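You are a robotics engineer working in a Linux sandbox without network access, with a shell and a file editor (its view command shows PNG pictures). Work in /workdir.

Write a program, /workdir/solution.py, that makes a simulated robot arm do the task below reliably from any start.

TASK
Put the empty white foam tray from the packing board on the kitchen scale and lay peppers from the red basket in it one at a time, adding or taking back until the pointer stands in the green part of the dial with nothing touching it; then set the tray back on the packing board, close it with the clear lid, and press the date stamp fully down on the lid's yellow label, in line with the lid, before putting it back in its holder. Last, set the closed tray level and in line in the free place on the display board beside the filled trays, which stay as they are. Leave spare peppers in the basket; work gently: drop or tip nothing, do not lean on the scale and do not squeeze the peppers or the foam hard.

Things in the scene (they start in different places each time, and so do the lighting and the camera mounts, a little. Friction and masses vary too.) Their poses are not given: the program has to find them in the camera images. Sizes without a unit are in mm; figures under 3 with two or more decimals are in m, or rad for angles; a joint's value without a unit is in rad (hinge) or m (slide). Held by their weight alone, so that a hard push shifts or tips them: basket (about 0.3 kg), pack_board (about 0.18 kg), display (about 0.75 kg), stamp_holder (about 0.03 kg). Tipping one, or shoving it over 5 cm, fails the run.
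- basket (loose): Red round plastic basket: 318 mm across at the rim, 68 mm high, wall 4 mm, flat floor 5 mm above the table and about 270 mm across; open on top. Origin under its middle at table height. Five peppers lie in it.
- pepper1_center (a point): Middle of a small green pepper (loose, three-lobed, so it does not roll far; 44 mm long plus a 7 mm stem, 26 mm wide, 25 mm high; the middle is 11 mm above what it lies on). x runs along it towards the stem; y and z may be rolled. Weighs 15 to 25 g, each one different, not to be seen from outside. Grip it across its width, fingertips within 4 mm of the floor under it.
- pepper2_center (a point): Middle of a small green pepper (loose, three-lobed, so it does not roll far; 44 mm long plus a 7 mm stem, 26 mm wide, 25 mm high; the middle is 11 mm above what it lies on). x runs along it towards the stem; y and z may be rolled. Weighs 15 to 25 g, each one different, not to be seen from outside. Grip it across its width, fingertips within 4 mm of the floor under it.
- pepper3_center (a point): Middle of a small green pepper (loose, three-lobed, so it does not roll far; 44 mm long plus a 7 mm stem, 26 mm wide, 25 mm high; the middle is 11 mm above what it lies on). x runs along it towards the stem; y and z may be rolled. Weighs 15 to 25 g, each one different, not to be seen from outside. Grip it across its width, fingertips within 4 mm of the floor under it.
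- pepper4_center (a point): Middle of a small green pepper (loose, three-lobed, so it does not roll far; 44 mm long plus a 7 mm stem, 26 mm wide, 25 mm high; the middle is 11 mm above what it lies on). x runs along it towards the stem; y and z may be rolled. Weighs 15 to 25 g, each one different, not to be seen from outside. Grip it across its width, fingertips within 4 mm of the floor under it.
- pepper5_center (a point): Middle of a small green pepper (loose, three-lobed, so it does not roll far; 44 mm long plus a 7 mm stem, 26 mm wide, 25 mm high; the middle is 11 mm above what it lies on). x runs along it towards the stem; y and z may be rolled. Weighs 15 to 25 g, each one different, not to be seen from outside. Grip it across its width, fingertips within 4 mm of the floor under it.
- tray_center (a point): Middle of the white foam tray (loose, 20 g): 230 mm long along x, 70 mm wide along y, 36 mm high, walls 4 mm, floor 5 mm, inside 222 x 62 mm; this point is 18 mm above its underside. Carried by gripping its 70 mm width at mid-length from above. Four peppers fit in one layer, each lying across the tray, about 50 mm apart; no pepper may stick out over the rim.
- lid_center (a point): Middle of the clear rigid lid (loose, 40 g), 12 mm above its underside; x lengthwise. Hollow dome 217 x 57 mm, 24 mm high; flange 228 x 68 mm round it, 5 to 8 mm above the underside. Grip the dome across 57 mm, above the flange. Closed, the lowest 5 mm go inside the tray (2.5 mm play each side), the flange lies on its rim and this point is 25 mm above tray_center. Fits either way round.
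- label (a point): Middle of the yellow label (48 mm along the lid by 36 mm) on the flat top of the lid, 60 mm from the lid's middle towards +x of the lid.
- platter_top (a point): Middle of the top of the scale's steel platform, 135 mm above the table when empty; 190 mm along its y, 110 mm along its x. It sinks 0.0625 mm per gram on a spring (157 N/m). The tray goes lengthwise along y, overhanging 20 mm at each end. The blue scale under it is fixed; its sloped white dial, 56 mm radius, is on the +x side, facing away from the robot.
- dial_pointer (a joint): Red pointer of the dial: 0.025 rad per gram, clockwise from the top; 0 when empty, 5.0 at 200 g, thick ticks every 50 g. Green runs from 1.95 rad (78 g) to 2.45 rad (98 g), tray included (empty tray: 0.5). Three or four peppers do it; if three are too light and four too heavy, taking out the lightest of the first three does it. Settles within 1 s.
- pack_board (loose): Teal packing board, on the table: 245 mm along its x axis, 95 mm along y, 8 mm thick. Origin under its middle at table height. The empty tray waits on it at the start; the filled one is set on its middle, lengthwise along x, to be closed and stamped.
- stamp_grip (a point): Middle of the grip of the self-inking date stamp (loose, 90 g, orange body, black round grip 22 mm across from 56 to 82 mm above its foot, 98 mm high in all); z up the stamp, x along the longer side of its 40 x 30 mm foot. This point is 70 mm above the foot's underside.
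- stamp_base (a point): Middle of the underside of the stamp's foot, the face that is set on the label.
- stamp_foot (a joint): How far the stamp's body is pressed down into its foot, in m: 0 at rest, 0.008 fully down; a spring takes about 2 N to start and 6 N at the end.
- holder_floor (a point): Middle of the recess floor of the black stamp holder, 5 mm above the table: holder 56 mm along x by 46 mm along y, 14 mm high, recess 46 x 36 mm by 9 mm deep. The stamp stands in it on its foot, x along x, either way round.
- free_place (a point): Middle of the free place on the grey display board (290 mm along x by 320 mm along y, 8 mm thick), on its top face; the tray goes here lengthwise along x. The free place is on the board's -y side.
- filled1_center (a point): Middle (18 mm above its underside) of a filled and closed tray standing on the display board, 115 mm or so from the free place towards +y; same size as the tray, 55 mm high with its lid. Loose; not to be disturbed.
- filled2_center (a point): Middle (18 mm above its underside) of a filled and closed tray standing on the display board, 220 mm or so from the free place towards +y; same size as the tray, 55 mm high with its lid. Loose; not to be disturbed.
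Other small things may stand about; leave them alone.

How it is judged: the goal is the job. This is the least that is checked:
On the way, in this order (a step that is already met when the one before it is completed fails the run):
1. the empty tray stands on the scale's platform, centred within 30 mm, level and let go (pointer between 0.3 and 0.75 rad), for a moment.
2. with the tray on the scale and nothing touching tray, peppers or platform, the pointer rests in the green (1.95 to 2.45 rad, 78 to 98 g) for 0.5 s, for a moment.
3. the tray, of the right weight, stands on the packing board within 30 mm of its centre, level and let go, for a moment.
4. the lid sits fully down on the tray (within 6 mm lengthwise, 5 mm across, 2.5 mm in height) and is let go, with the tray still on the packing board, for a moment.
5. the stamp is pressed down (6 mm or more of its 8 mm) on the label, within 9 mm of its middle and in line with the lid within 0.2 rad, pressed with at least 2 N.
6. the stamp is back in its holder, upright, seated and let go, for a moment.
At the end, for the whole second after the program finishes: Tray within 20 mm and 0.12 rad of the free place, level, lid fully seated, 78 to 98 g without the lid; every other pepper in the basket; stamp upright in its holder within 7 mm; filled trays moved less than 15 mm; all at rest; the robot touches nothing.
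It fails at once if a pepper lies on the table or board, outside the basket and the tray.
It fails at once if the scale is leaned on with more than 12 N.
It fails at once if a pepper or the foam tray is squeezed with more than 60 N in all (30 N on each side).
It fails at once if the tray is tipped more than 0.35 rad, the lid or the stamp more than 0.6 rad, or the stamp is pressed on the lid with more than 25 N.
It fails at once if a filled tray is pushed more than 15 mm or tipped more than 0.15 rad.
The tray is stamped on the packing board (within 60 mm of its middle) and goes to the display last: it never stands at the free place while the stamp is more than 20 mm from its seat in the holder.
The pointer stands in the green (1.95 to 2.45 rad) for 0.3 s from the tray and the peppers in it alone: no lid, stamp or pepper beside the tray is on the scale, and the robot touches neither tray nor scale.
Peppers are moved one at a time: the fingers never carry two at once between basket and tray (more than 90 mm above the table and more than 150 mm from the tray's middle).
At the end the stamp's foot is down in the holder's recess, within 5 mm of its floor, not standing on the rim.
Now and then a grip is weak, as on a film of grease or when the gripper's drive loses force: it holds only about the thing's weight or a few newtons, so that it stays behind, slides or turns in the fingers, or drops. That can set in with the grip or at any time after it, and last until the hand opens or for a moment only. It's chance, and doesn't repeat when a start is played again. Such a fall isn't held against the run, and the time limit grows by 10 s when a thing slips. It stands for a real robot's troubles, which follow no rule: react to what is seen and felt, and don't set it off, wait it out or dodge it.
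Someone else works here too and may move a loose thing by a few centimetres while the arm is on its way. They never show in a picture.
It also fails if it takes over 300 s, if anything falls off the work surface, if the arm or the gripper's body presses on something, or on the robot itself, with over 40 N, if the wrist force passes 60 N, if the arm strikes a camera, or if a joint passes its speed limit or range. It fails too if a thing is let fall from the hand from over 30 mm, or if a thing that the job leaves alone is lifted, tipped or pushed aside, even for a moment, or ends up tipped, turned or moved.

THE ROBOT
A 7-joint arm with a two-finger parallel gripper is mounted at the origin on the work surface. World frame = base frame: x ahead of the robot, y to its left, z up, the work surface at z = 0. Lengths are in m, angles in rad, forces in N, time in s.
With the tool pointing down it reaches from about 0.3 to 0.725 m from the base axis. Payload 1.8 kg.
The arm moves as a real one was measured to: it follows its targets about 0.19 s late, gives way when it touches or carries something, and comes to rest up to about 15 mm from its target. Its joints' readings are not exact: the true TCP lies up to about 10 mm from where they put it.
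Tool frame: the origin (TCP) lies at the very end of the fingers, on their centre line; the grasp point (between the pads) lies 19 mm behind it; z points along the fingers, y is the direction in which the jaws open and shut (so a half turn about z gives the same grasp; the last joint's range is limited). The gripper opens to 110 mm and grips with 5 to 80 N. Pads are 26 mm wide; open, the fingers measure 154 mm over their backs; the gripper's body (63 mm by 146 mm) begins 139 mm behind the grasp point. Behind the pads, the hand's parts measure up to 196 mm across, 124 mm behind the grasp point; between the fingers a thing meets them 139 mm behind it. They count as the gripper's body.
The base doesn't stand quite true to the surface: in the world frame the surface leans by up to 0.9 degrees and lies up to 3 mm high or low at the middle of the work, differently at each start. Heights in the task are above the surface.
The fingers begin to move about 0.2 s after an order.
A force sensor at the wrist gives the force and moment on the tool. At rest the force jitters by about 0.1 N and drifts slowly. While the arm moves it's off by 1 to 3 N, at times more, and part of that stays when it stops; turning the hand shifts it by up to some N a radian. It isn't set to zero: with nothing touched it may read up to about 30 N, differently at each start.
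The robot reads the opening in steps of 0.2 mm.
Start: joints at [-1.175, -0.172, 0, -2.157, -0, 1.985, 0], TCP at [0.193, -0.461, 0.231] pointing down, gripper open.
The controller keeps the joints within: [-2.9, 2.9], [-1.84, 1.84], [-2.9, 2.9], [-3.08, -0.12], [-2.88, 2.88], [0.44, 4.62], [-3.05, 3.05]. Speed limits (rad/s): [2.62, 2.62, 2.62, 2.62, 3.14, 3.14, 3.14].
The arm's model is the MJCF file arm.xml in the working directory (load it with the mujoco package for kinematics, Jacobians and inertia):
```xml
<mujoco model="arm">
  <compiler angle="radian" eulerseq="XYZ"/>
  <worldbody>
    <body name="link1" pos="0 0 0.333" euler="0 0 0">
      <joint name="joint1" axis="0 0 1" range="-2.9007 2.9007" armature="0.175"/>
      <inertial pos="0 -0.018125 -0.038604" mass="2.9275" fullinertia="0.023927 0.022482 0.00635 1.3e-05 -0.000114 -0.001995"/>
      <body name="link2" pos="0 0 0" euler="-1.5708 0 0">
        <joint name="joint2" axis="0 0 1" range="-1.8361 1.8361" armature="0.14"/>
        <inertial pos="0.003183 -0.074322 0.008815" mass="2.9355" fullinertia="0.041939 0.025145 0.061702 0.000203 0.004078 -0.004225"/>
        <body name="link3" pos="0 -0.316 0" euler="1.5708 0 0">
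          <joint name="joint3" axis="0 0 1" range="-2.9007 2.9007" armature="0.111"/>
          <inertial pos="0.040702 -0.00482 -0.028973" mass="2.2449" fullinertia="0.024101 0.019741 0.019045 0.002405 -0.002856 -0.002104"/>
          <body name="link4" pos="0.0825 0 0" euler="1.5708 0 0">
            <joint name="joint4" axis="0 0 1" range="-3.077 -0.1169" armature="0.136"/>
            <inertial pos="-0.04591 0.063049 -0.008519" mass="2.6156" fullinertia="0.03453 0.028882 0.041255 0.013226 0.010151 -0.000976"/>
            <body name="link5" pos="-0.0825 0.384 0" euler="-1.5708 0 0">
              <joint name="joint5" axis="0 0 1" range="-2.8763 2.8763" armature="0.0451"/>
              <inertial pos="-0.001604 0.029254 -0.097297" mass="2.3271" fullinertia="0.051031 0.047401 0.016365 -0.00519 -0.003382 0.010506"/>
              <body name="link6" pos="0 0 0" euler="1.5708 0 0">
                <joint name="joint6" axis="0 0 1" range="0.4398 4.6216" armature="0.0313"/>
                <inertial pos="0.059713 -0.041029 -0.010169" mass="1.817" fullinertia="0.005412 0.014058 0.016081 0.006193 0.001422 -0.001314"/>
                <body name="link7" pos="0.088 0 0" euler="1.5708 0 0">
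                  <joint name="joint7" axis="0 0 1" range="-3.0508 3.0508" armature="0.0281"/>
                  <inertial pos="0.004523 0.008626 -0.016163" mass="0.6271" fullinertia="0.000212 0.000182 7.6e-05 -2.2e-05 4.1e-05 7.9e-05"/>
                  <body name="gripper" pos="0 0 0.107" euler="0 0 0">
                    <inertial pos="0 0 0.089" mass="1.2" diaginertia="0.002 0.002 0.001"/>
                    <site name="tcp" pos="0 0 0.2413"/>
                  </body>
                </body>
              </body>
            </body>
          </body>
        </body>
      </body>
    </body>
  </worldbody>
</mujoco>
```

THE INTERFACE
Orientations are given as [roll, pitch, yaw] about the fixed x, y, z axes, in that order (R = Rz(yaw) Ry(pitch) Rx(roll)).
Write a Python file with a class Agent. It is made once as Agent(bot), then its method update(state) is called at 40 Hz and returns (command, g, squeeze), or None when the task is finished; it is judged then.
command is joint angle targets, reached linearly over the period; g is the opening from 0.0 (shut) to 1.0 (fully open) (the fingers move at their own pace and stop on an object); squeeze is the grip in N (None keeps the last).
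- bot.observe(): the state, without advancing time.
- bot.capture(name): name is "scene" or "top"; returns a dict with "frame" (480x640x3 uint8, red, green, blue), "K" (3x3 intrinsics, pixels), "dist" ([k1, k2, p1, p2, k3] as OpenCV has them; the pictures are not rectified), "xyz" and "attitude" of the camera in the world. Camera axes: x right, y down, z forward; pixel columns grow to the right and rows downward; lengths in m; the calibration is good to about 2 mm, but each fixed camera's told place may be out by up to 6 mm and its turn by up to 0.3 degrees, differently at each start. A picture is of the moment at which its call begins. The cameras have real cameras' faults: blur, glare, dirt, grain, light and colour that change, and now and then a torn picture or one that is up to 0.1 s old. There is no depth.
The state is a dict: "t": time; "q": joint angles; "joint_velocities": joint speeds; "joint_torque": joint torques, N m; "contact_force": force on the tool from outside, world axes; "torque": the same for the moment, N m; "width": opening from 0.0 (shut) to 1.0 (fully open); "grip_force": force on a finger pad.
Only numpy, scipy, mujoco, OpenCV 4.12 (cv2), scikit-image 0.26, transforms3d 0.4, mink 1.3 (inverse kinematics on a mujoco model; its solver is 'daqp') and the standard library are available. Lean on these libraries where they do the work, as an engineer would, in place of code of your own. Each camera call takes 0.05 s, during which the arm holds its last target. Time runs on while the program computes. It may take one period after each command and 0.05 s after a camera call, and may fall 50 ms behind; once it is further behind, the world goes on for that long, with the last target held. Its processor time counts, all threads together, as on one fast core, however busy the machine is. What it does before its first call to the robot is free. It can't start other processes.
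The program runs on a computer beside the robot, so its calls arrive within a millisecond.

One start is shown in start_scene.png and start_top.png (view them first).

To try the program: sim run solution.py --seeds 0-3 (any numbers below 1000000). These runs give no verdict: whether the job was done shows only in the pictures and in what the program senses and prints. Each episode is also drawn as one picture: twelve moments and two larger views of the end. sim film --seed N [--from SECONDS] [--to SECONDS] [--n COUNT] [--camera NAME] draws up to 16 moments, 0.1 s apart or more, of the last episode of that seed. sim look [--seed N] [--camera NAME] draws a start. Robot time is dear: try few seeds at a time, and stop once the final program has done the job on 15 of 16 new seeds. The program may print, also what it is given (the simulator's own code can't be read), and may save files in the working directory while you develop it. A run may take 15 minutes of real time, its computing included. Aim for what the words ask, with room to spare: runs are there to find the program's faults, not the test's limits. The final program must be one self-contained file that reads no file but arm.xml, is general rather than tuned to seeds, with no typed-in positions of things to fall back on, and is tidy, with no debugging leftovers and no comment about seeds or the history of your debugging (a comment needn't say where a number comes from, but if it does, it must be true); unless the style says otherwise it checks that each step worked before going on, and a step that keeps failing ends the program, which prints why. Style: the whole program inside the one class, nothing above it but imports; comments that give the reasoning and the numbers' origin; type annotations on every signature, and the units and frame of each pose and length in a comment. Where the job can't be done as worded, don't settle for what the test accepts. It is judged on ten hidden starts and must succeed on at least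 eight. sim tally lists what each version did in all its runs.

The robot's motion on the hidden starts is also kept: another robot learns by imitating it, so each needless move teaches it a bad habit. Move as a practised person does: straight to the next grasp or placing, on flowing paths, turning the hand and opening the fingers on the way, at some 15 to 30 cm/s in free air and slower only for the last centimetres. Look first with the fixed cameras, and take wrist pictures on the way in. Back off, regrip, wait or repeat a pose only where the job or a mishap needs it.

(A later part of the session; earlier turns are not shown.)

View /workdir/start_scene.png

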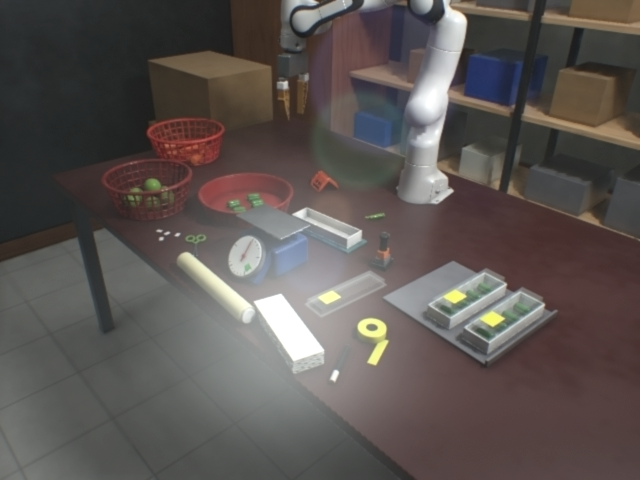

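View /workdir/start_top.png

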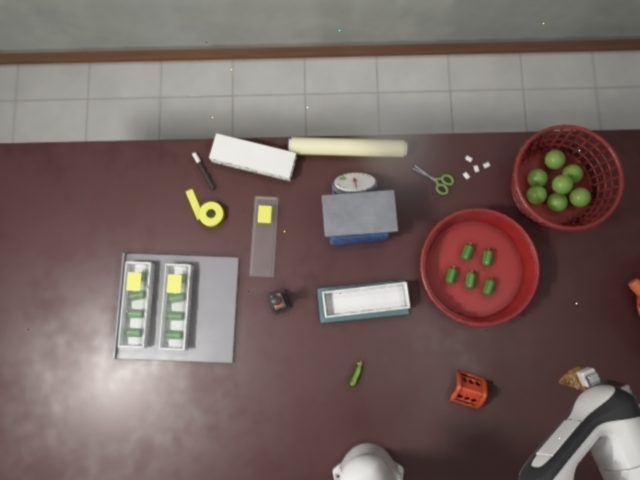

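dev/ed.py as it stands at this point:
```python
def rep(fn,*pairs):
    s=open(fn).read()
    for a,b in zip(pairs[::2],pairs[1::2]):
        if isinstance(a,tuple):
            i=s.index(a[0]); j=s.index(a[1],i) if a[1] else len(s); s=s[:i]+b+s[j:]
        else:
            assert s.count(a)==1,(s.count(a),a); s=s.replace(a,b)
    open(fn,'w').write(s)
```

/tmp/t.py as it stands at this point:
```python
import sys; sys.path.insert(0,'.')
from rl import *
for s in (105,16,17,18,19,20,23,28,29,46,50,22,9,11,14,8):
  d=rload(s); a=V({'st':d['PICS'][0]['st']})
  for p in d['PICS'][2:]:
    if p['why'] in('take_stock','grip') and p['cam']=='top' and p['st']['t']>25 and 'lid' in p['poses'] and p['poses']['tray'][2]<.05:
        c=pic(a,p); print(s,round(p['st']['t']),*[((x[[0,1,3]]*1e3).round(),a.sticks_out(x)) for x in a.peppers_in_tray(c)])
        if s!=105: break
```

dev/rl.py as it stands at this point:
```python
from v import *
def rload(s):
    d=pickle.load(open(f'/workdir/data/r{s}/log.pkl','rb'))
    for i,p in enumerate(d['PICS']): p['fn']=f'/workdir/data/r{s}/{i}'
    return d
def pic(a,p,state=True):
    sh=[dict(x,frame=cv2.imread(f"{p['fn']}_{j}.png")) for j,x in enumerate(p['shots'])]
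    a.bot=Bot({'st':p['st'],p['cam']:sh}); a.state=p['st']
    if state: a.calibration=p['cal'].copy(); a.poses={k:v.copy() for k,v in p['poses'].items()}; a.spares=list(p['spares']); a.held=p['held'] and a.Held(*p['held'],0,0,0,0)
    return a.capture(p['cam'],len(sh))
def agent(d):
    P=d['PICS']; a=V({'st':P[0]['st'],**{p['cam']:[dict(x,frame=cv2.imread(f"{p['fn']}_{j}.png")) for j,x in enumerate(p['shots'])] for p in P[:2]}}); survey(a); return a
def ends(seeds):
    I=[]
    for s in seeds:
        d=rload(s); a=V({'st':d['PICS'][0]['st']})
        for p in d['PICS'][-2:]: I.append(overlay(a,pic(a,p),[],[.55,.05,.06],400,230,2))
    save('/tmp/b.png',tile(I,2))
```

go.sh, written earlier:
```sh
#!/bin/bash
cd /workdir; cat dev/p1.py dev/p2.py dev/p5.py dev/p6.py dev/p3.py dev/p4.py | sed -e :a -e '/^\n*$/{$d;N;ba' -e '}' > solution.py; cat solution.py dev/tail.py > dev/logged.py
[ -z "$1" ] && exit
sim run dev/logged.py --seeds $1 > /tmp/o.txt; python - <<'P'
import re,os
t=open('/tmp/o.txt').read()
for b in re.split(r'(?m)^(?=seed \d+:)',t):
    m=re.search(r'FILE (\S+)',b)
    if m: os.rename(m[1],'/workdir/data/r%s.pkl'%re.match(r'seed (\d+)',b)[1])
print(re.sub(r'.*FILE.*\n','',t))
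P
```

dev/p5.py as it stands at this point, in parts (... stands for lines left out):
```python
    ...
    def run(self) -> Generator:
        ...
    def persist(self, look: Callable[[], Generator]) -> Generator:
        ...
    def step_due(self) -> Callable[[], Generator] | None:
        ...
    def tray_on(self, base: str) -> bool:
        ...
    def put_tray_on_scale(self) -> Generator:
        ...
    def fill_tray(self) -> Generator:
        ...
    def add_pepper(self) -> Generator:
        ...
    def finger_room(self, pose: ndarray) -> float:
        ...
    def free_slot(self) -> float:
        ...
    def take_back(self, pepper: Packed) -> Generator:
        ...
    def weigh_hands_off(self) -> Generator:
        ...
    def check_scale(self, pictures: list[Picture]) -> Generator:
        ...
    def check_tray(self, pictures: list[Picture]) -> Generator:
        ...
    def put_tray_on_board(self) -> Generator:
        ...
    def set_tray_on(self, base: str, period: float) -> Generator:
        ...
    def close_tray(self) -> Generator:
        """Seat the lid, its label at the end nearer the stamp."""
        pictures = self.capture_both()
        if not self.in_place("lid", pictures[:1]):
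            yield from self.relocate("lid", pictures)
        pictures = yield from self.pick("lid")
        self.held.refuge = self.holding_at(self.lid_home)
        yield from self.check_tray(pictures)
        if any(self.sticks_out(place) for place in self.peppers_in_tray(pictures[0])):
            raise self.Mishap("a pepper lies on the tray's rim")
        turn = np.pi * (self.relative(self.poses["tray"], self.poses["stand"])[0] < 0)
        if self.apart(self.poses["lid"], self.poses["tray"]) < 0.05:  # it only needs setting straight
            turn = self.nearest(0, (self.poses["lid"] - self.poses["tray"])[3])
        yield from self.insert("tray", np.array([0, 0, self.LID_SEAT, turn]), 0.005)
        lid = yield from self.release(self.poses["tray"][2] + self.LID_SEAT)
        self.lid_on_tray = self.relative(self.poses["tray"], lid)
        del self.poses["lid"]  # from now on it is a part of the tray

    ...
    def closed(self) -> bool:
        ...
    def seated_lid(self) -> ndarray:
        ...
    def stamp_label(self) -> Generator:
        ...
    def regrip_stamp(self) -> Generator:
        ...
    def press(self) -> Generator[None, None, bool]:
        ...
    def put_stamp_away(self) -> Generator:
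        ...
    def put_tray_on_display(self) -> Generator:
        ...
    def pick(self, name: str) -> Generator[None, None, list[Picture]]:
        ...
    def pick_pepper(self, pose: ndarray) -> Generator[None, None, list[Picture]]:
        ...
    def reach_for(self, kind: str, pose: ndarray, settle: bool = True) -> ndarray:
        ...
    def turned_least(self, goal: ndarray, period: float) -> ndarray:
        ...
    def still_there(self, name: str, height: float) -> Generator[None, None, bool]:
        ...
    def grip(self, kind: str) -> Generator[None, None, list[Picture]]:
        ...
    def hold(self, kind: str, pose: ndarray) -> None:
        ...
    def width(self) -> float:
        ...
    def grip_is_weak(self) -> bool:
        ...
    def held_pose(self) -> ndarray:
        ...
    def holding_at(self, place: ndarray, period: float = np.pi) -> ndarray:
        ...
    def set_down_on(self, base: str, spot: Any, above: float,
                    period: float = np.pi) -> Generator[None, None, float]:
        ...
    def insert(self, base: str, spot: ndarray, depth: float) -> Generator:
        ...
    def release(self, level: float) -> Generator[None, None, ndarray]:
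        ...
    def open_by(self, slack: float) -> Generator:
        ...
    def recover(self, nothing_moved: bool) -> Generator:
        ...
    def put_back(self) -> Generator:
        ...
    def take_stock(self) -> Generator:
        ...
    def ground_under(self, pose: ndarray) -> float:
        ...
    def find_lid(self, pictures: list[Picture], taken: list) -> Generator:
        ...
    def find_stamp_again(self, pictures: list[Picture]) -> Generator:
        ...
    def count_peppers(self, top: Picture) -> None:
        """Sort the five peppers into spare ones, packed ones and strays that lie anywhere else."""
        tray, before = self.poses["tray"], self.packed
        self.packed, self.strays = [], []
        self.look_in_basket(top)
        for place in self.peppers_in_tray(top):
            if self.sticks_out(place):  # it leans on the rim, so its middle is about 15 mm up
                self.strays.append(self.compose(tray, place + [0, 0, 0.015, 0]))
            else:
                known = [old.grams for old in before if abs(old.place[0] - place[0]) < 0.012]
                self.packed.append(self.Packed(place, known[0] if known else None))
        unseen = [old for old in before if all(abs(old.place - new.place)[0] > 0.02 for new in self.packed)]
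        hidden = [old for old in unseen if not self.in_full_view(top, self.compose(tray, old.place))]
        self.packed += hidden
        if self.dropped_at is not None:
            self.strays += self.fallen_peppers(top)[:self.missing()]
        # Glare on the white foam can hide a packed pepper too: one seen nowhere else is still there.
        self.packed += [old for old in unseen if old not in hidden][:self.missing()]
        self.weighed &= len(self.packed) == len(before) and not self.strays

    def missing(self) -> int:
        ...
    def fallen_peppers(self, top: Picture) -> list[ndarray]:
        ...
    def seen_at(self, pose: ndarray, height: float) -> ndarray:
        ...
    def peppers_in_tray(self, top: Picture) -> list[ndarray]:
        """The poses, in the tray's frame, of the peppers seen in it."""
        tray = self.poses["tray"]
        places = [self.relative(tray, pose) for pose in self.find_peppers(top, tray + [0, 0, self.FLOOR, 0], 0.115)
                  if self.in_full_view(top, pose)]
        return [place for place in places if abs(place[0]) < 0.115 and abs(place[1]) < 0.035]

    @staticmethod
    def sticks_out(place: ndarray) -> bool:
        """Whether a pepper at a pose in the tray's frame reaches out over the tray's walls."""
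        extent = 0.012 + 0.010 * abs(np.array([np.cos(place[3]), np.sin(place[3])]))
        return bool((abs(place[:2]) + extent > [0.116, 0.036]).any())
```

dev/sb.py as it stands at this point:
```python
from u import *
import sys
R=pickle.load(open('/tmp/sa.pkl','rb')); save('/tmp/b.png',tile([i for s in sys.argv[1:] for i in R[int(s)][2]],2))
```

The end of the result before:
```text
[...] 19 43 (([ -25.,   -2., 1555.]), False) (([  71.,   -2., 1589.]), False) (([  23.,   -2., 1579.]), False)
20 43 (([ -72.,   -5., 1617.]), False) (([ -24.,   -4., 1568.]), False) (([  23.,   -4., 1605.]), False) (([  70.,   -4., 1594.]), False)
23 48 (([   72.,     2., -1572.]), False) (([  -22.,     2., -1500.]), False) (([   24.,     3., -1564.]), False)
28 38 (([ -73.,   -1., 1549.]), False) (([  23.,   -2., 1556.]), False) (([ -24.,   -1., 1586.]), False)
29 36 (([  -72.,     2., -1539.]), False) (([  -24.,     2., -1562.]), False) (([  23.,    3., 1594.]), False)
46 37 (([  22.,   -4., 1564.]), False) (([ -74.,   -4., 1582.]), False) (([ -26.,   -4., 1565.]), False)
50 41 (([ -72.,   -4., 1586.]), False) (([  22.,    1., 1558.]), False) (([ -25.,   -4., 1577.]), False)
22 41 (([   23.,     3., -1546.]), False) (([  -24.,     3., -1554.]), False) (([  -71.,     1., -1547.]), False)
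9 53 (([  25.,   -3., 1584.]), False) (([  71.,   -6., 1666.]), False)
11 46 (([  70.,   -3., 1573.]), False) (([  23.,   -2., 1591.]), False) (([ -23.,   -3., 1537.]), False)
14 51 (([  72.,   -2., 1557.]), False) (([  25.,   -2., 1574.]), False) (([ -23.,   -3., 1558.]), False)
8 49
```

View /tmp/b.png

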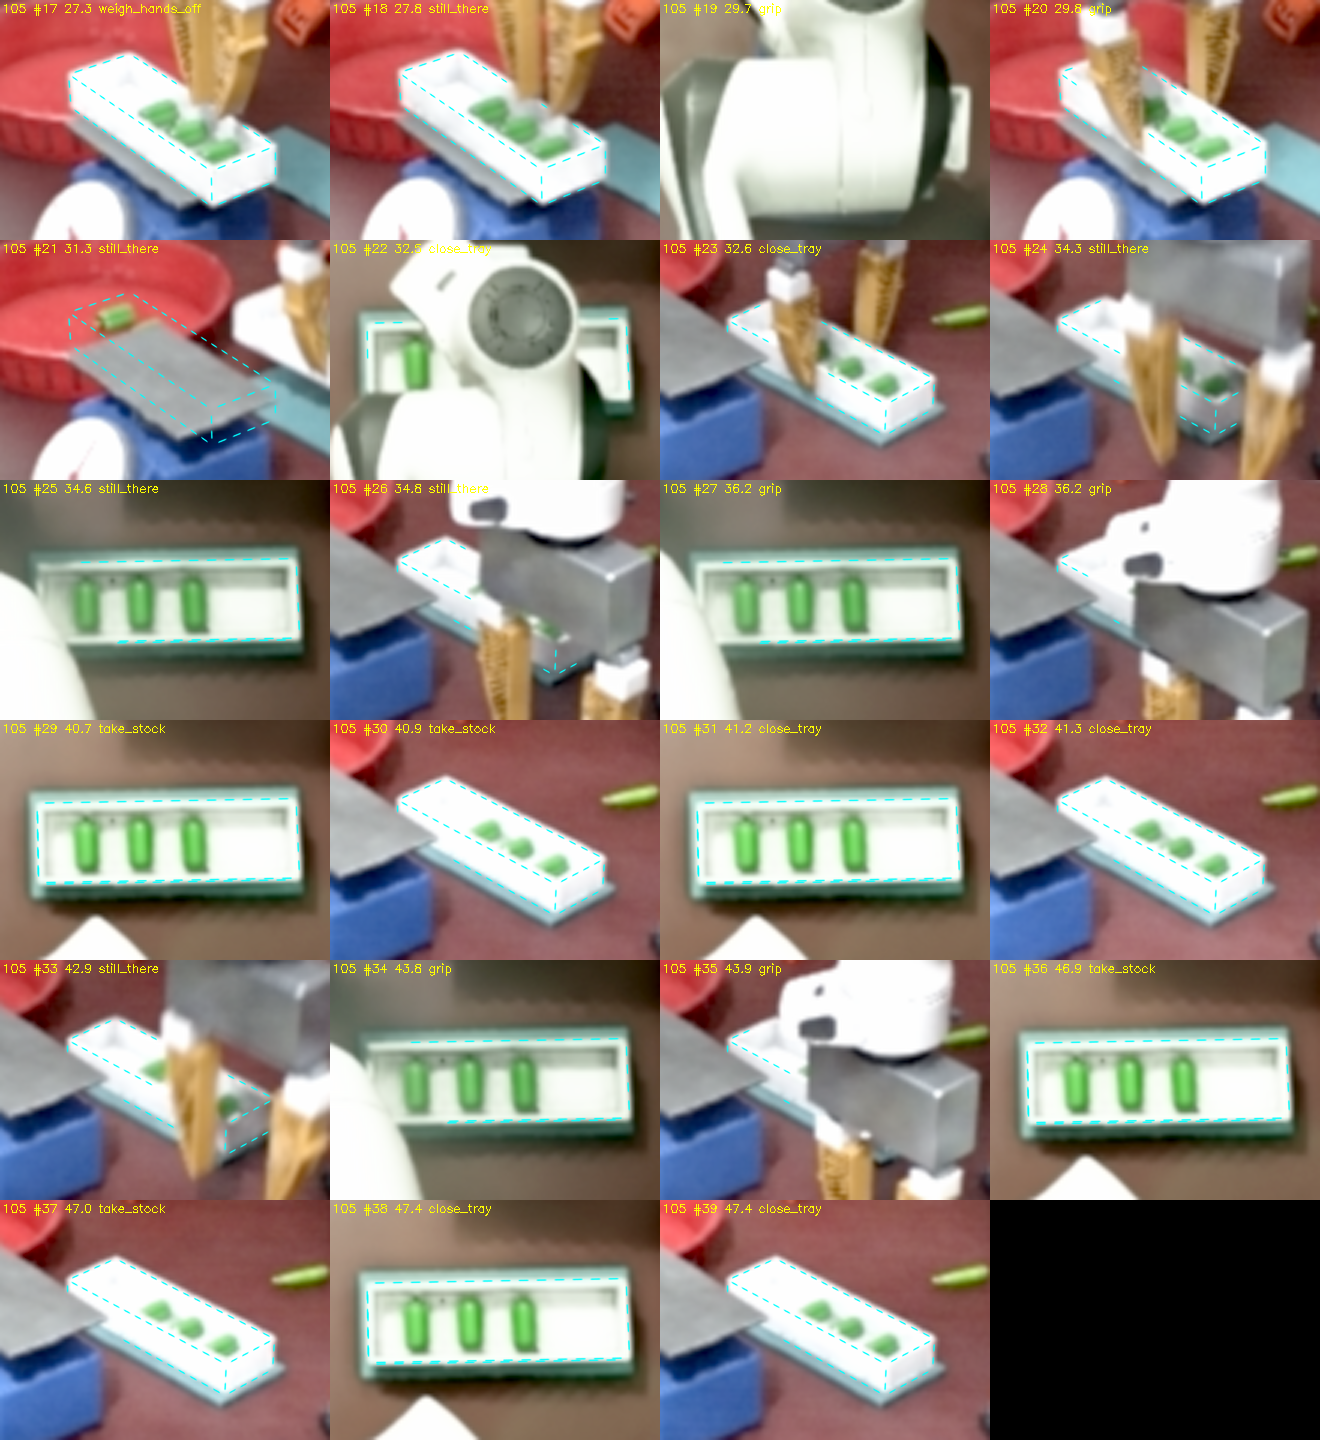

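```bash
cd /workdir/dev && export OMP_NUM_THREADS=1 && cat > /tmp/e.py <<'E'
import sys; sys.path.insert(0,'.')
from ed import rep
rep('p5.py',('        places = [self.relative(tray, pose) for pose in self.find_peppers','    @staticmethod\n    def sticks_out'),'''        poses = [pose for pose in self.find_peppers(top, tray + [0, 0, self.FLOOR, 0], 0.115)
                 if self.in_full_view(top, pose) and not self.outside(pose[:3], self.taken("tray"))]
        if not poses:
            return []
        # In greenish light the teal board beside the rim looks green too, but far less so.
        middles = self.project("top", np.array(poses)[None, :, :3] + [0, 0, 0.013])
        greens = self.greenness(self.sample(top.pixels, middles))[0]
        return [self.relative(tray, pose) for pose, green in zip(poses, greens) if green > 0.5 * greens.max()]

''',
'''        if any(self.sticks_out(place) for place in self.peppers_in_tray(pictures[0])):
''','''        if any(self.sticks_out(place) and abs(place - pepper.place)[0] < 0.025
               for place in self.peppers_in_tray(pictures[0]) for pepper in self.packed):
''',
'''        self.packed, self.strays = [], []
''','''        self.packed, self.strays, on_rim = [], [], []
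''','self.strays.append(self.compose(tray, place + [0, 0, 0.015, 0]))','on_rim.append(self.compose(tray, place + [0, 0, 0.015, 0]))',
'''        self.packed += hidden
''','''        self.packed += hidden
        self.strays += on_rim[:self.missing()]
''')
E
python /tmp/e.py; ./go.sh; python /tmp/t.py | sed 's/array//g' | head -8; python - <<'E'
import cv2,numpy as np
I=[]
for s in (100,101,102,103,104,106,107):
    im=cv2.imread(f'/workdir/pics/film_102_{s}.png'); I.append(np.hstack([cv2.resize(im[850:1040,380:530],None,fx=2.2,fy=2.2,interpolation=cv2.INTER_CUBIC),cv2.resize(im[870:1060,900:1170],None,fx=2.2,fy=2.2,interpolation=cv2.INTER_CUBIC)]))
I.append(0*I[0]); cv2.imwrite('/tmp/b.png',np.vstack([np.hstack(I[i:i+2]) for i in range(0,8,2)]))
E
```

View /tmp/b.png

```text
unused {'Grip', 'CREEP'}
105 36 (([ -23.,   -1., 1579.]), False) (([  24.,   -3., 1599.]), False)
105 41 (([ -23.,   -1., 1578.]), False) (([  24.,   -3., 1603.]), False) (([ -71.,   -2., 1600.]), False)
105 44 (([ -23.,   -1., 1584.]), False) (([  24.,   -3., 1599.]), False)
105 47 (([ -23.,   -1., 1577.]), False) (([  24.,   -3., 1603.]), False) (([ -71.,   -2., 1602.]), False)
16 36 (([ -72.,   -4., 1574.]), False) (([ -24.,   -4., 1570.]), False) (([  24.,   -3., 1648.]), False)
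17 35 (([   24.,     3., -1531.]), False) (([  -71.,     4., -1562.]), False) (([ -25.,    5., 1608.]), False)
18 36 (([  23.,   -2., 1565.]), False) (([ -73.,   -1., 1580.]), False) (([ -25.,   -2., 1555.]), False)
19 43 (([ -25.,   -2., 1555.]), False) (([  71.,   -2., 1589.]), False) (([  23.,   -2., 1579.]), False)
```

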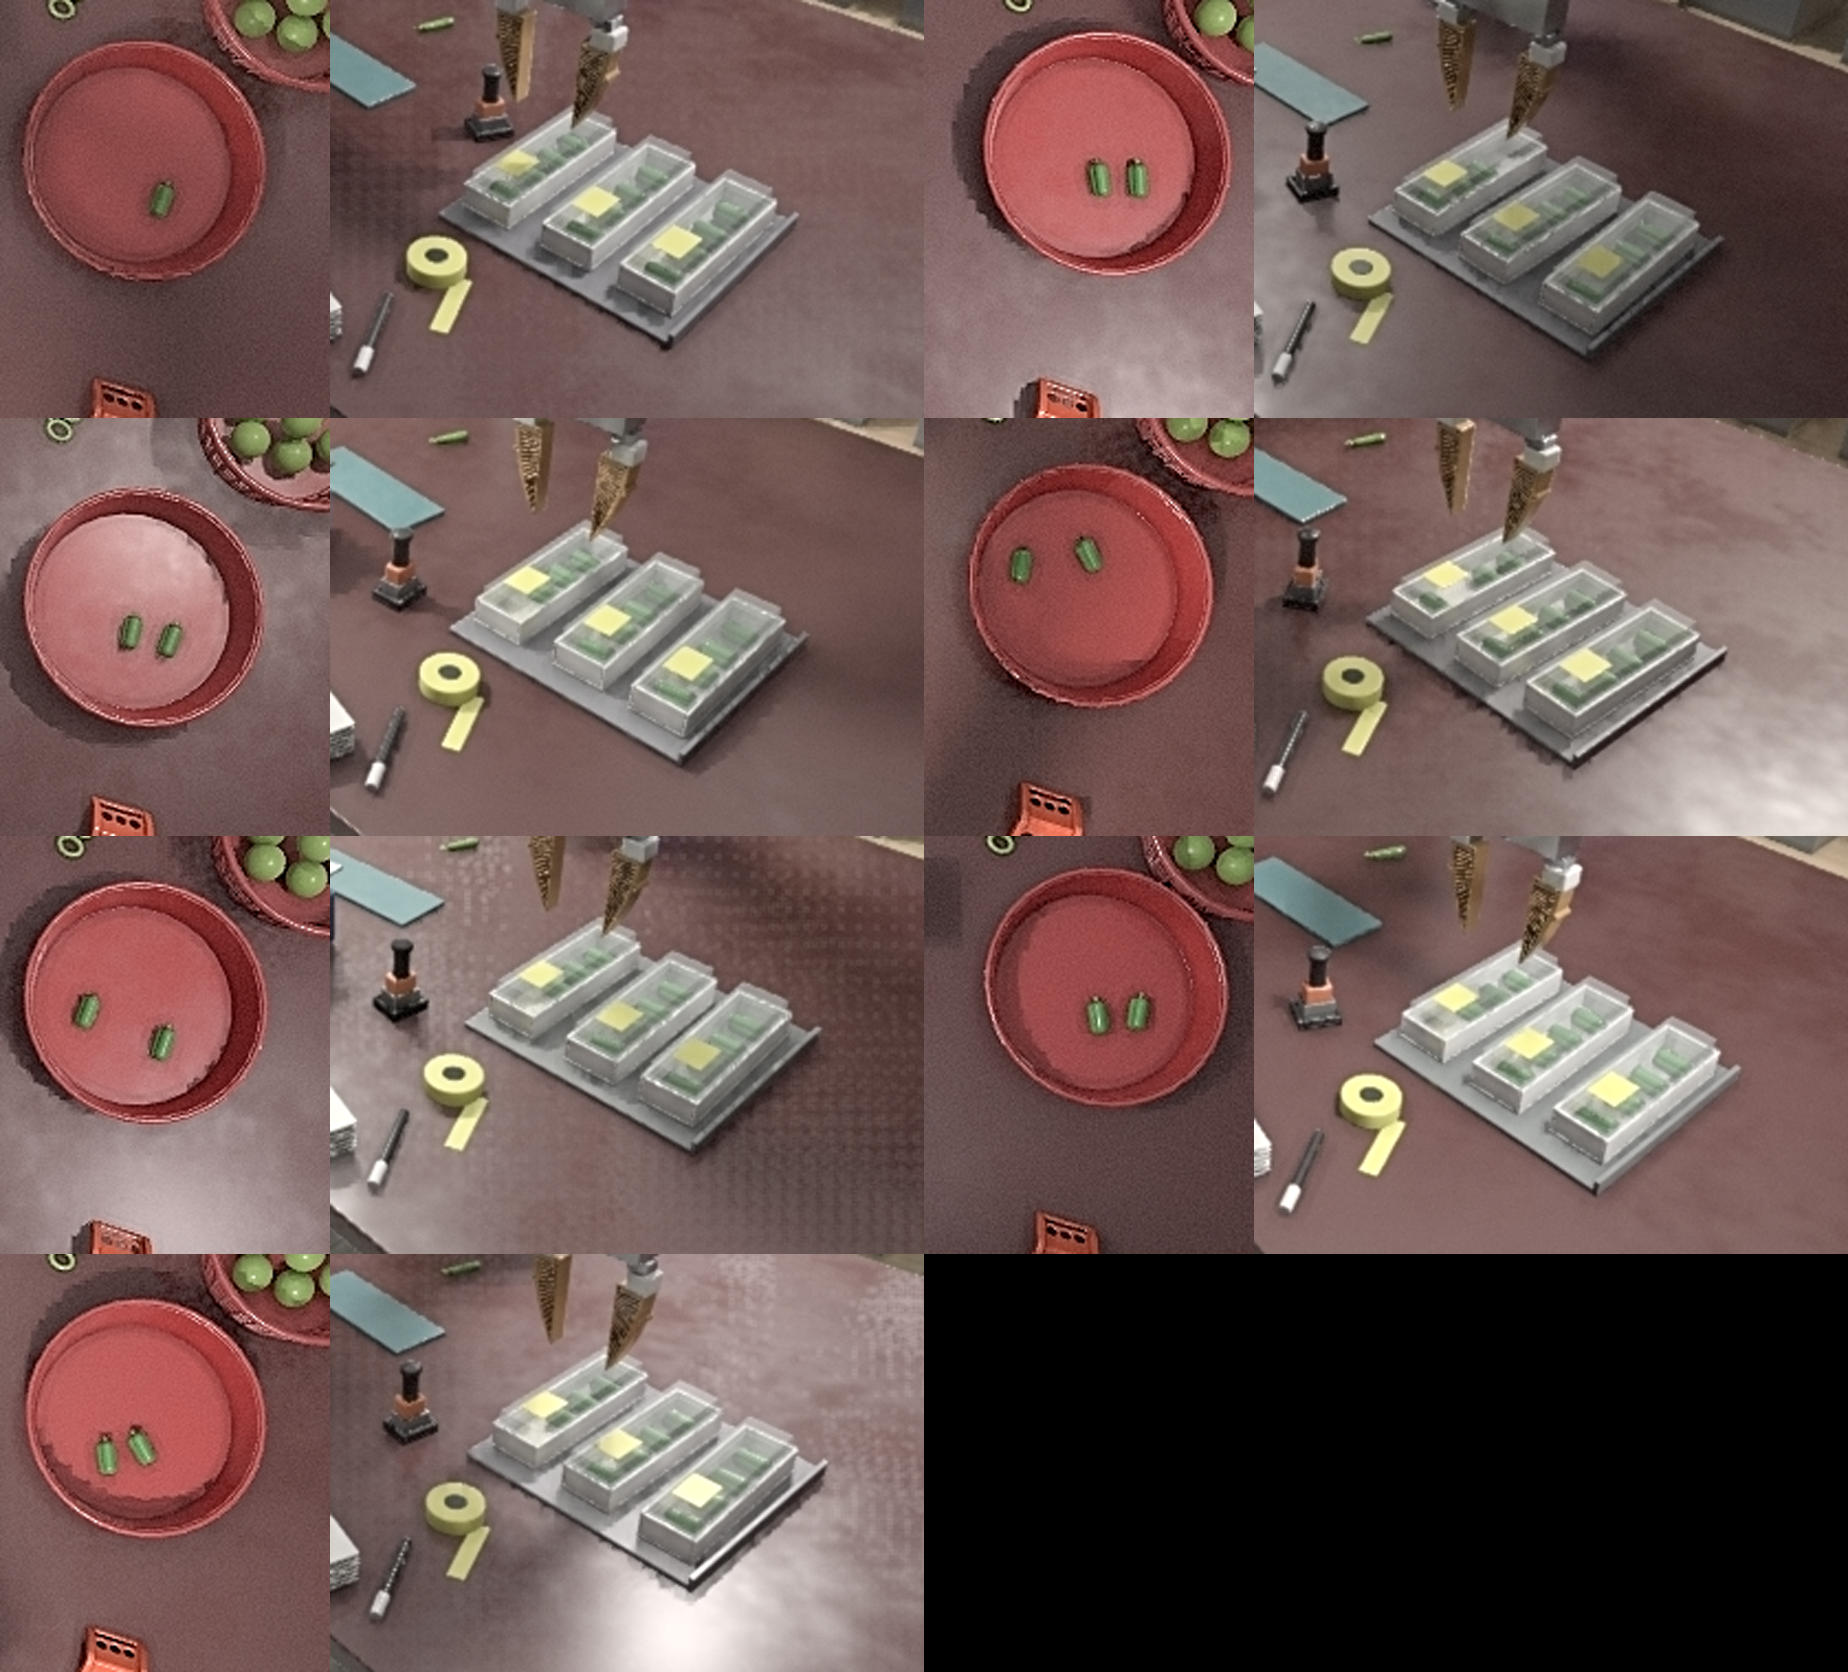

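```bash
cd /workdir/dev && export OMP_NUM_THREADS=1 && python - <<'E'
from rl import *
import subprocess,re
I=[]
for s in (16,17,18,19,20,23,28,46):
    d=rload(s); t=[float(e.split()[0]) for e in d['EV'] if 'TOUCH tray' in e][-1]
    a=V({'st':d['PICS'][0]['st']}); p=[p for p in d['PICS'] if p['st']['t']<t and p['cam']=='scene'][-1]; pic(a,p); tool=[l[3] for l in d['L'] if l[0]['t']>t][0]
    u=a.project('scene',tool[:3]-[0,0,.045])
    for tt in (t-2.6,t+.9):
        o=subprocess.run(f'cd /workdir; sim film --seed {s} --from {tt} --to {tt+.05} --n 1 --camera scene',shell=True,capture_output=True,text=True).stdout
        im=cv2.imread(re.search(r'(/\S+png)',o)[1])[...,::-1]; k=im.shape[1]/640; im=cv2.resize(im[:int(480*k)],(640,480),interpolation=cv2.INTER_CUBIC)
        I.append(crop(im,int(u[0])-25,int(u[1])-25,50,50,8))
print(k); save('/tmp/b.png',tile(I,4))
E
```

View /tmp/b.png

```text
1.875
```

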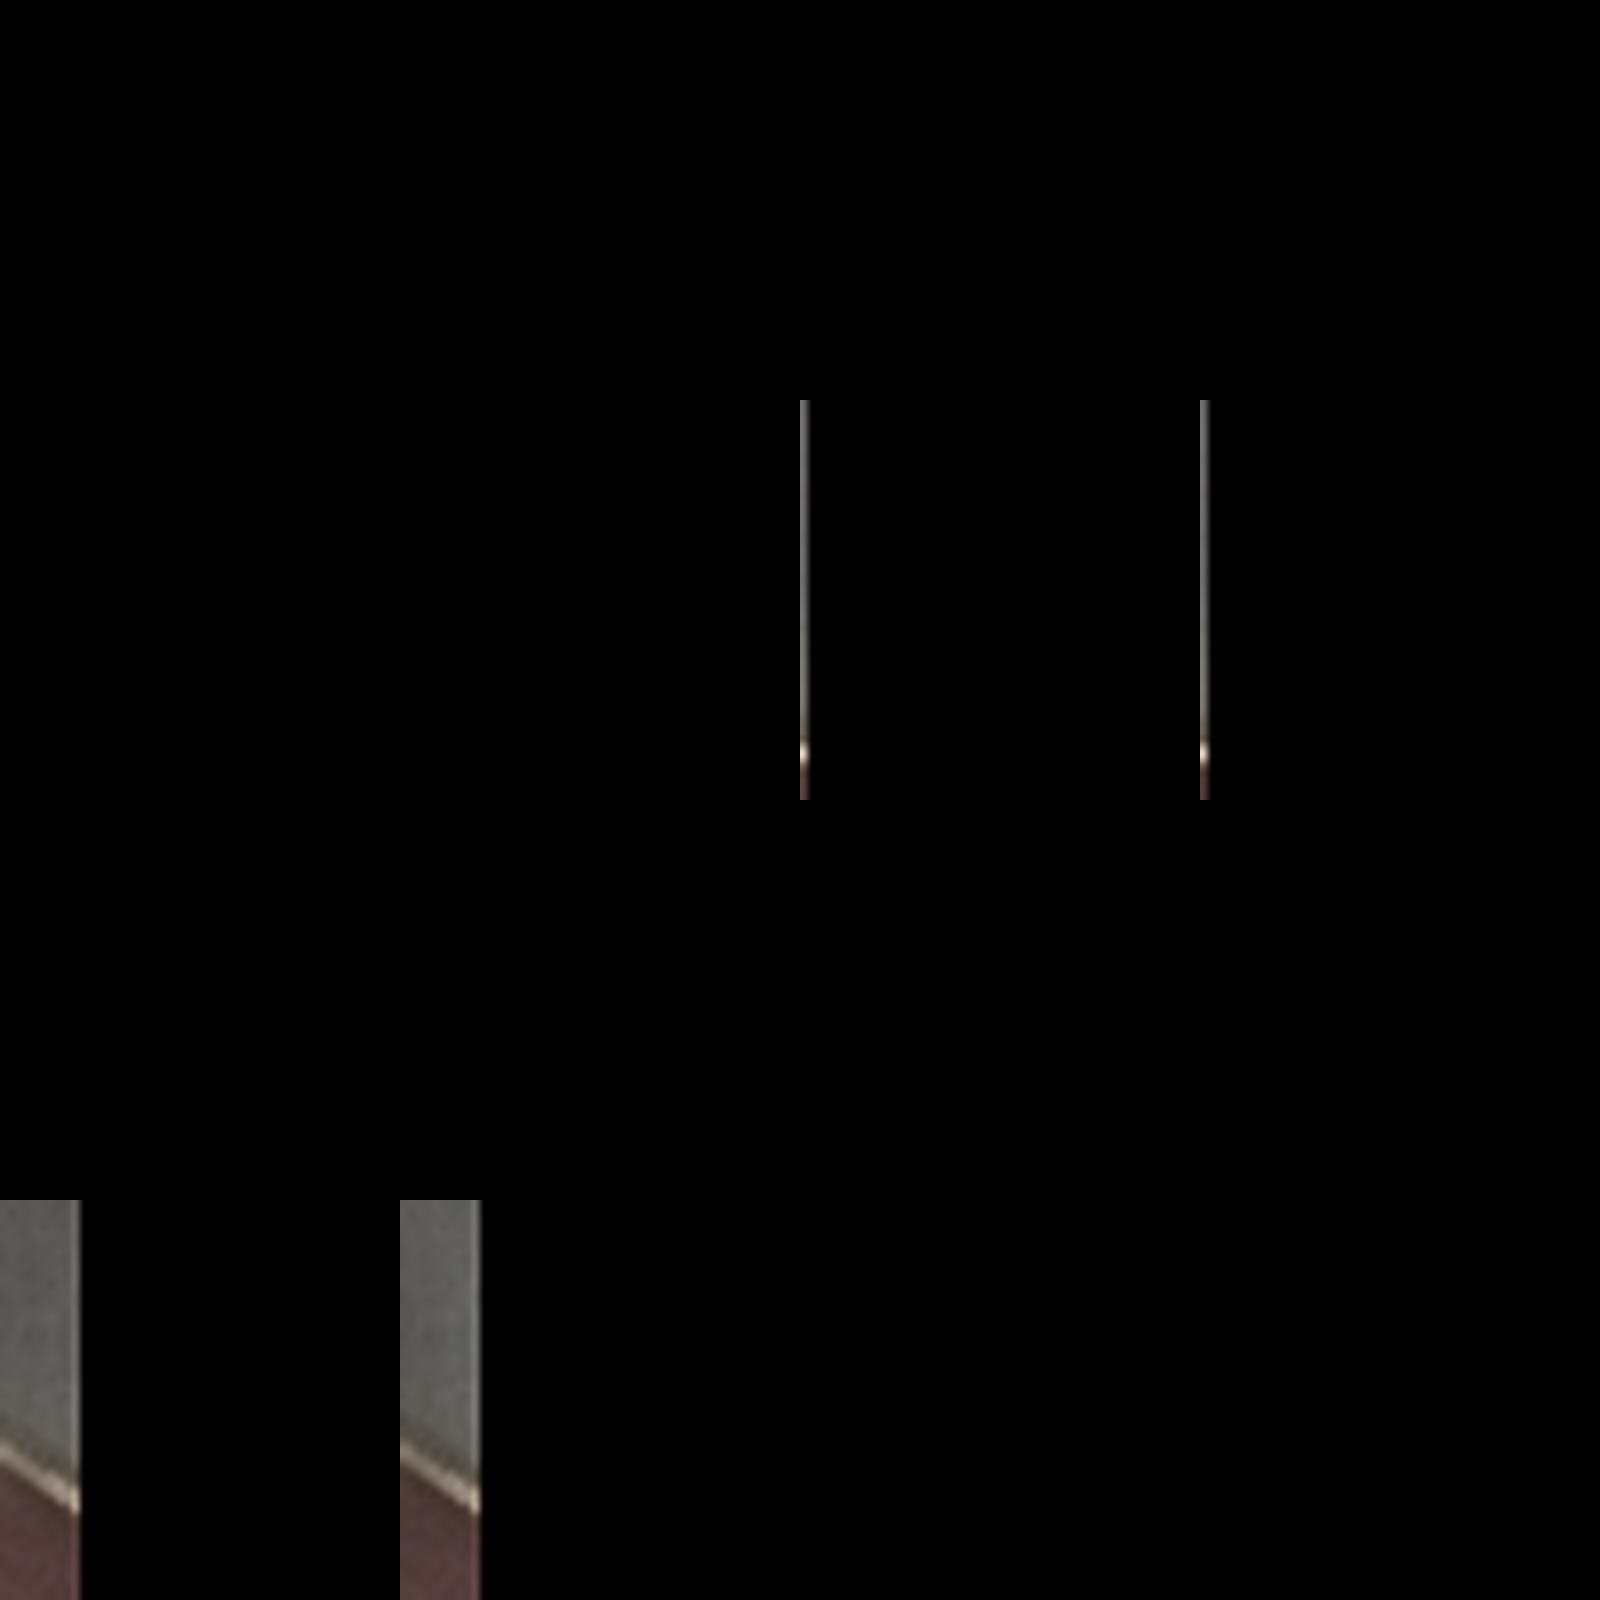

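```bash
cd /workdir/dev && export OMP_NUM_THREADS=1 && python - <<'E'
from rl import *
import subprocess,re
I=[]
for s in (16,17,18,19,20,23,28,46):
    d=rload(s); t=[float(e.split()[0]) for e in d['EV'] if 'TOUCH tray' in e][-1]
    a=V({'st':d['PICS'][0]['st']}); p=[p for p in d['PICS'] if p['st']['t']<t and p['cam']=='scene'][-1]; pic(a,p); tool=[l[3] for l in d['L'] if l[0]['t']>t][0]
    u=a.project('scene',tool[:3]-[0,0,.045])
    o=subprocess.run(f'cd /workdir; sim film --seed {s} --from {t-2.6} --to {t+.9} --n 2 --camera scene',shell=True,capture_output=True,text=True).stdout
    for j in (0,600):
        im=cv2.imread(re.search(r'(/\S+png)',o)[1])[:450,j:j+600,::-1]; im=cv2.resize(im,(640,480),interpolation=cv2.INTER_CUBIC)
        c=crop(im,int(u[0])-25,int(u[1])-25,50,50,8); I.append(c*1.4)
save('/tmp/b.png',tile(I,4))
E
```

View /tmp/b.png

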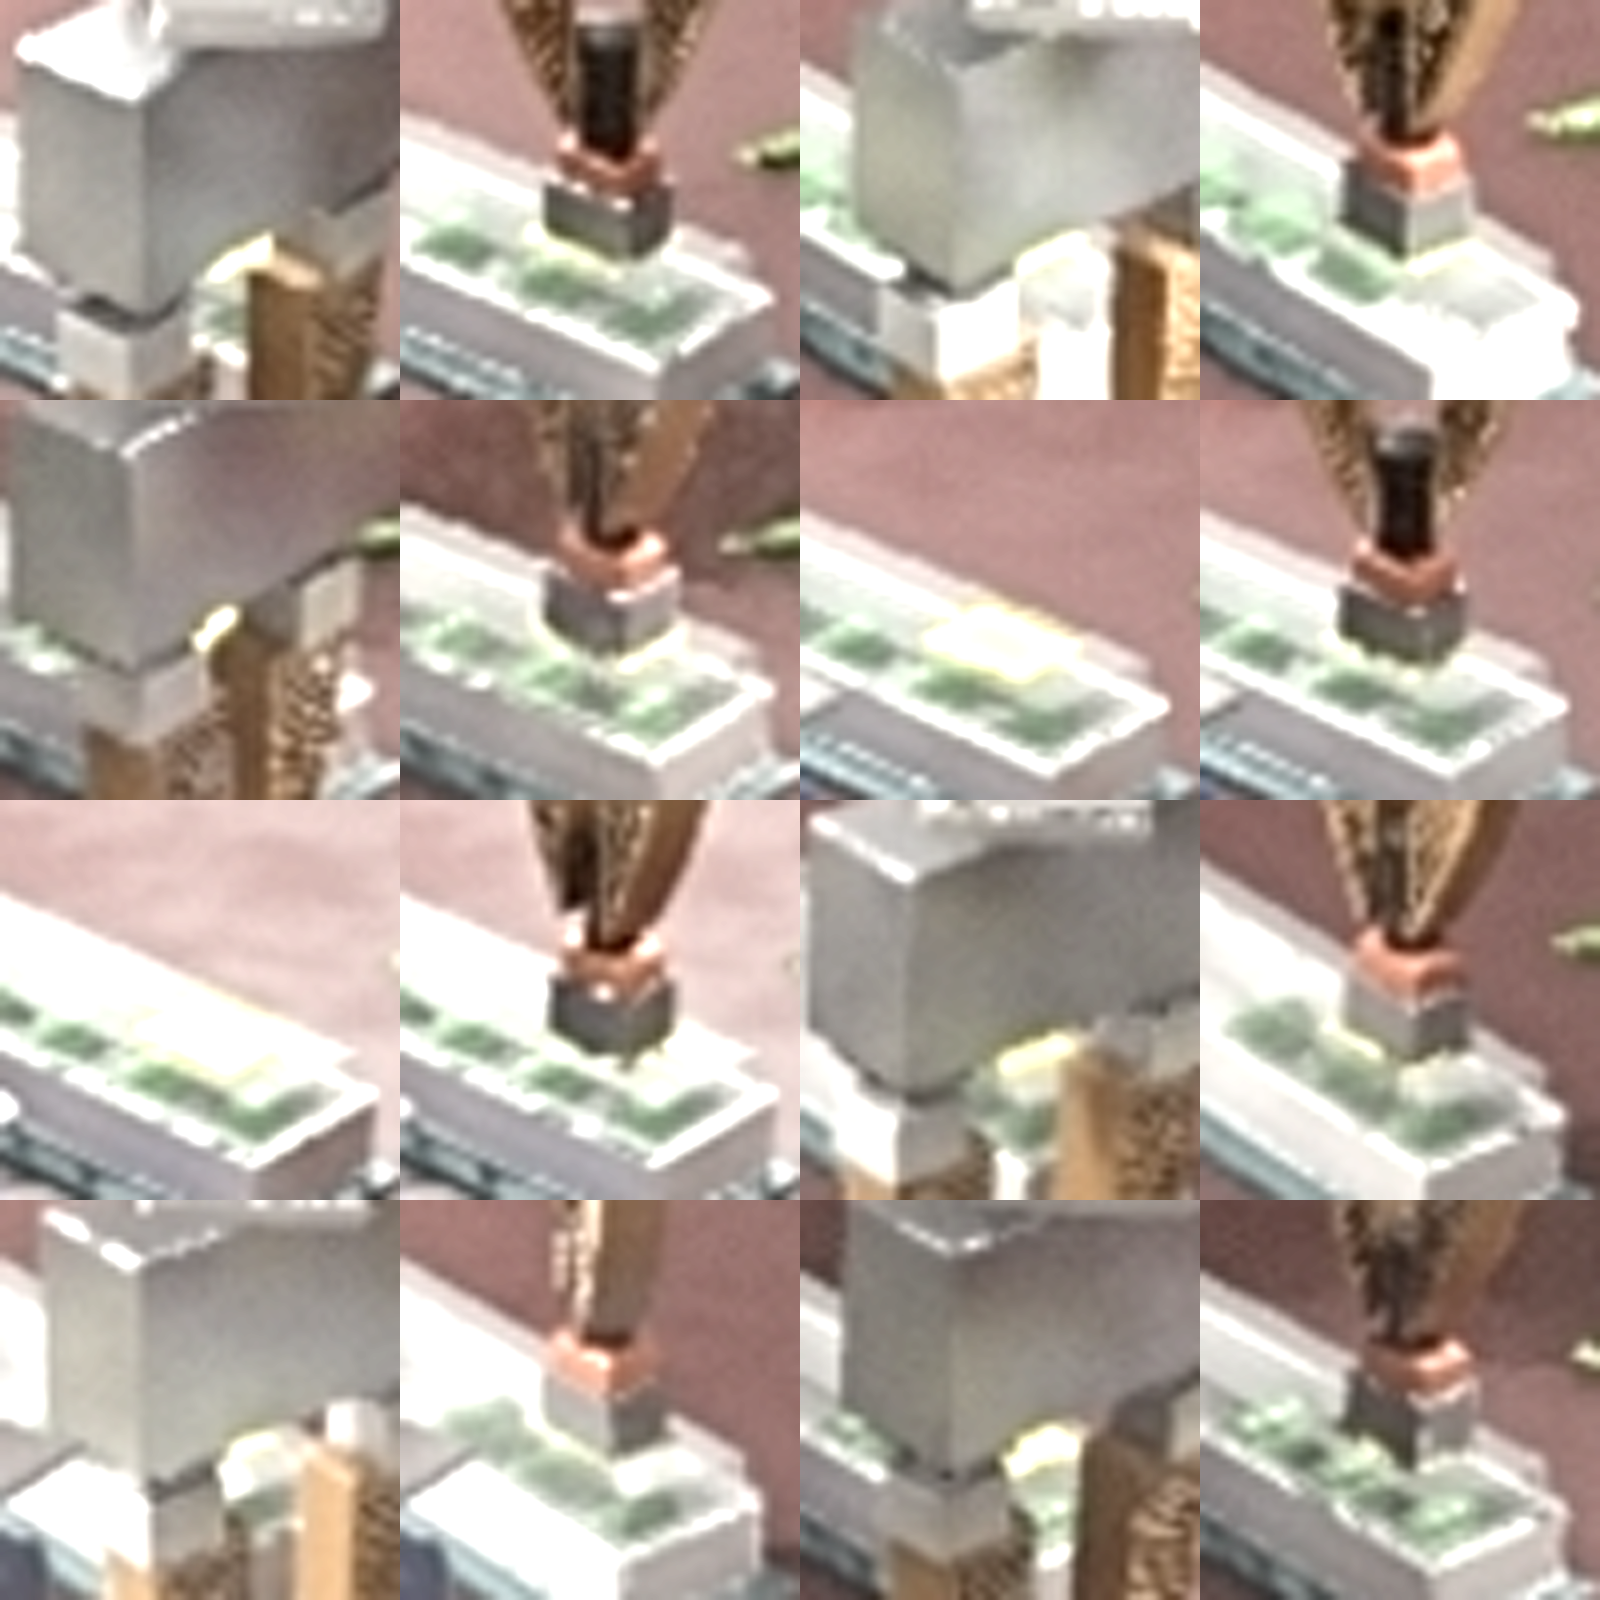

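```bash
cd /workdir/dev && export OMP_NUM_THREADS=1 && ./go.sh; cd ..; awk 'length>120' solution.py; grep -n -i "seed\|debug\|todo" solution.py; md5sum solution.py; sim run solution.py --seeds 200-207
```

```text
unused {'CREEP', 'Grip'}
33357d87fce5803890b18cb8585559e2  solution.py
seed 200: ran (55.16 s, 1.58 s of it while the program computed)
  peaks (forces smoothed over 0.04 s; joint_speed as a share of its limit): {'wrist_N': 9.38, 'joint_speed': 0.64}
  printed:
    Done: 3 peppers, 81.0 g with the tray.
seed 201: ran (65.26 s, 1.91 s of it while the program computed)
  peaks (forces smoothed over 0.04 s; joint_speed as a share of its limit): {'wrist_N': 13.82, 'joint_speed': 0.55}
  printed:
    18.3 s, fill_tray: the grip on the pepper went weak.
    Done: 4 peppers, 89.6 g with the tray.
seed 202: ran (69.5 s, 1.57 s of it while the program computed)
  peaks (forces smoothed over 0.04 s; joint_speed as a share of its limit): {'wrist_N': 9.58, 'joint_speed': 0.62}
  printed:
    Done: 3 peppers, 81.4 g with the tray.
seed 203: ran (99.54 s, 3.14 s of it while the program computed)
  peaks (forces smoothed over 0.04 s; joint_speed as a share of its limit): {'wrist_N': 9.52, 'joint_speed': 0.56}; upsets: ['lid was moved 23 mm at 59.0 s']
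  printed:
    12.3 s, fill_tray: the tray is not where it was left.
    46.7 s, put_tray_on_board: the hand bumped into something.
    59.6 s, close_tray: the lid is not where it was.
    78.7 s, put_stamp_away: the holder is not where it was.
    82.1 s, put_stamp_away: the holder is not where it was.
    85.6 s, put_stamp_away: the holder is not where it was.
    89.1 s, put_stamp_away: the holder is not where it was.
    92.5 s, put_stamp_away: the holder is not where it was.
    96.0 s, put_stamp_away: the holder is not where it was.
    Giving up: put_stamp_away keeps failing: the holder is not where it was.
seed 204: ran (57.53 s, 1.68 s of it while the program computed)
  peaks (forces smoothed over 0.04 s; joint_speed as a share of its limit): {'wrist_N': 11.79, 'joint_speed': 0.57}
  printed:
    Done: 3 peppers, 80.1 g with the tray.
seed 205: ran (58.68 s, 1.48 s of it while the program computed)
  peaks (forces smoothed over 0.04 s; joint_speed as a share of its limit): {'wrist_N': 10.43, 'joint_speed': 0.59}; upsets: ['lid was moved 21 mm at 35.4 s']
  printed:
    17.6 s, fill_tray: the grip on the pepper went weak.
    Done: 3 peppers, 81.8 g with the tray.
seed 206: ran (60.2 s, 1.5 s of it while the program computed)
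  peaks (forces smoothed over 0.04 s; joint_speed as a share of its limit): {'wrist_N': 14.34, 'joint_speed': 0.51}; upsets: ['lid was moved 22 mm at 34.1 s']
  printed:
    Done: 3 peppers, 80.4 g with the tray.
seed 207: ran (32.06 s, 2.88 s of it while the program computed)
  peaks (forces smoothed over 0.04 s; joint_speed as a share of its limit): {'wrist_N': 4.81, 'joint_speed': 0.47}; upsets: ['lid was moved 16 mm at 4.3 s']
  printed:
    23.5 s, fill_tray: the dial cannot be read.
    Giving up: the dial cannot be read.
seed 200 drawn, picture: /workdir/pics/film_111_200.png
seed 201 drawn, picture: /workdir/pics/film_111_201.png
seed 202 drawn, picture: /workdir/pics/film_111_202.png
seed 203 drawn, picture: /workdir/pics/film_111_203.png
seed 204 drawn, picture: /workdir/pics/film_111_204.png
seed 205 drawn, picture: /workdir/pics/film_111_205.png
seed 206 drawn, picture: /workdir/pics/film_111_206.png
seed 207 drawn, picture: /workdir/pics/film_111_207.png
8 run
```

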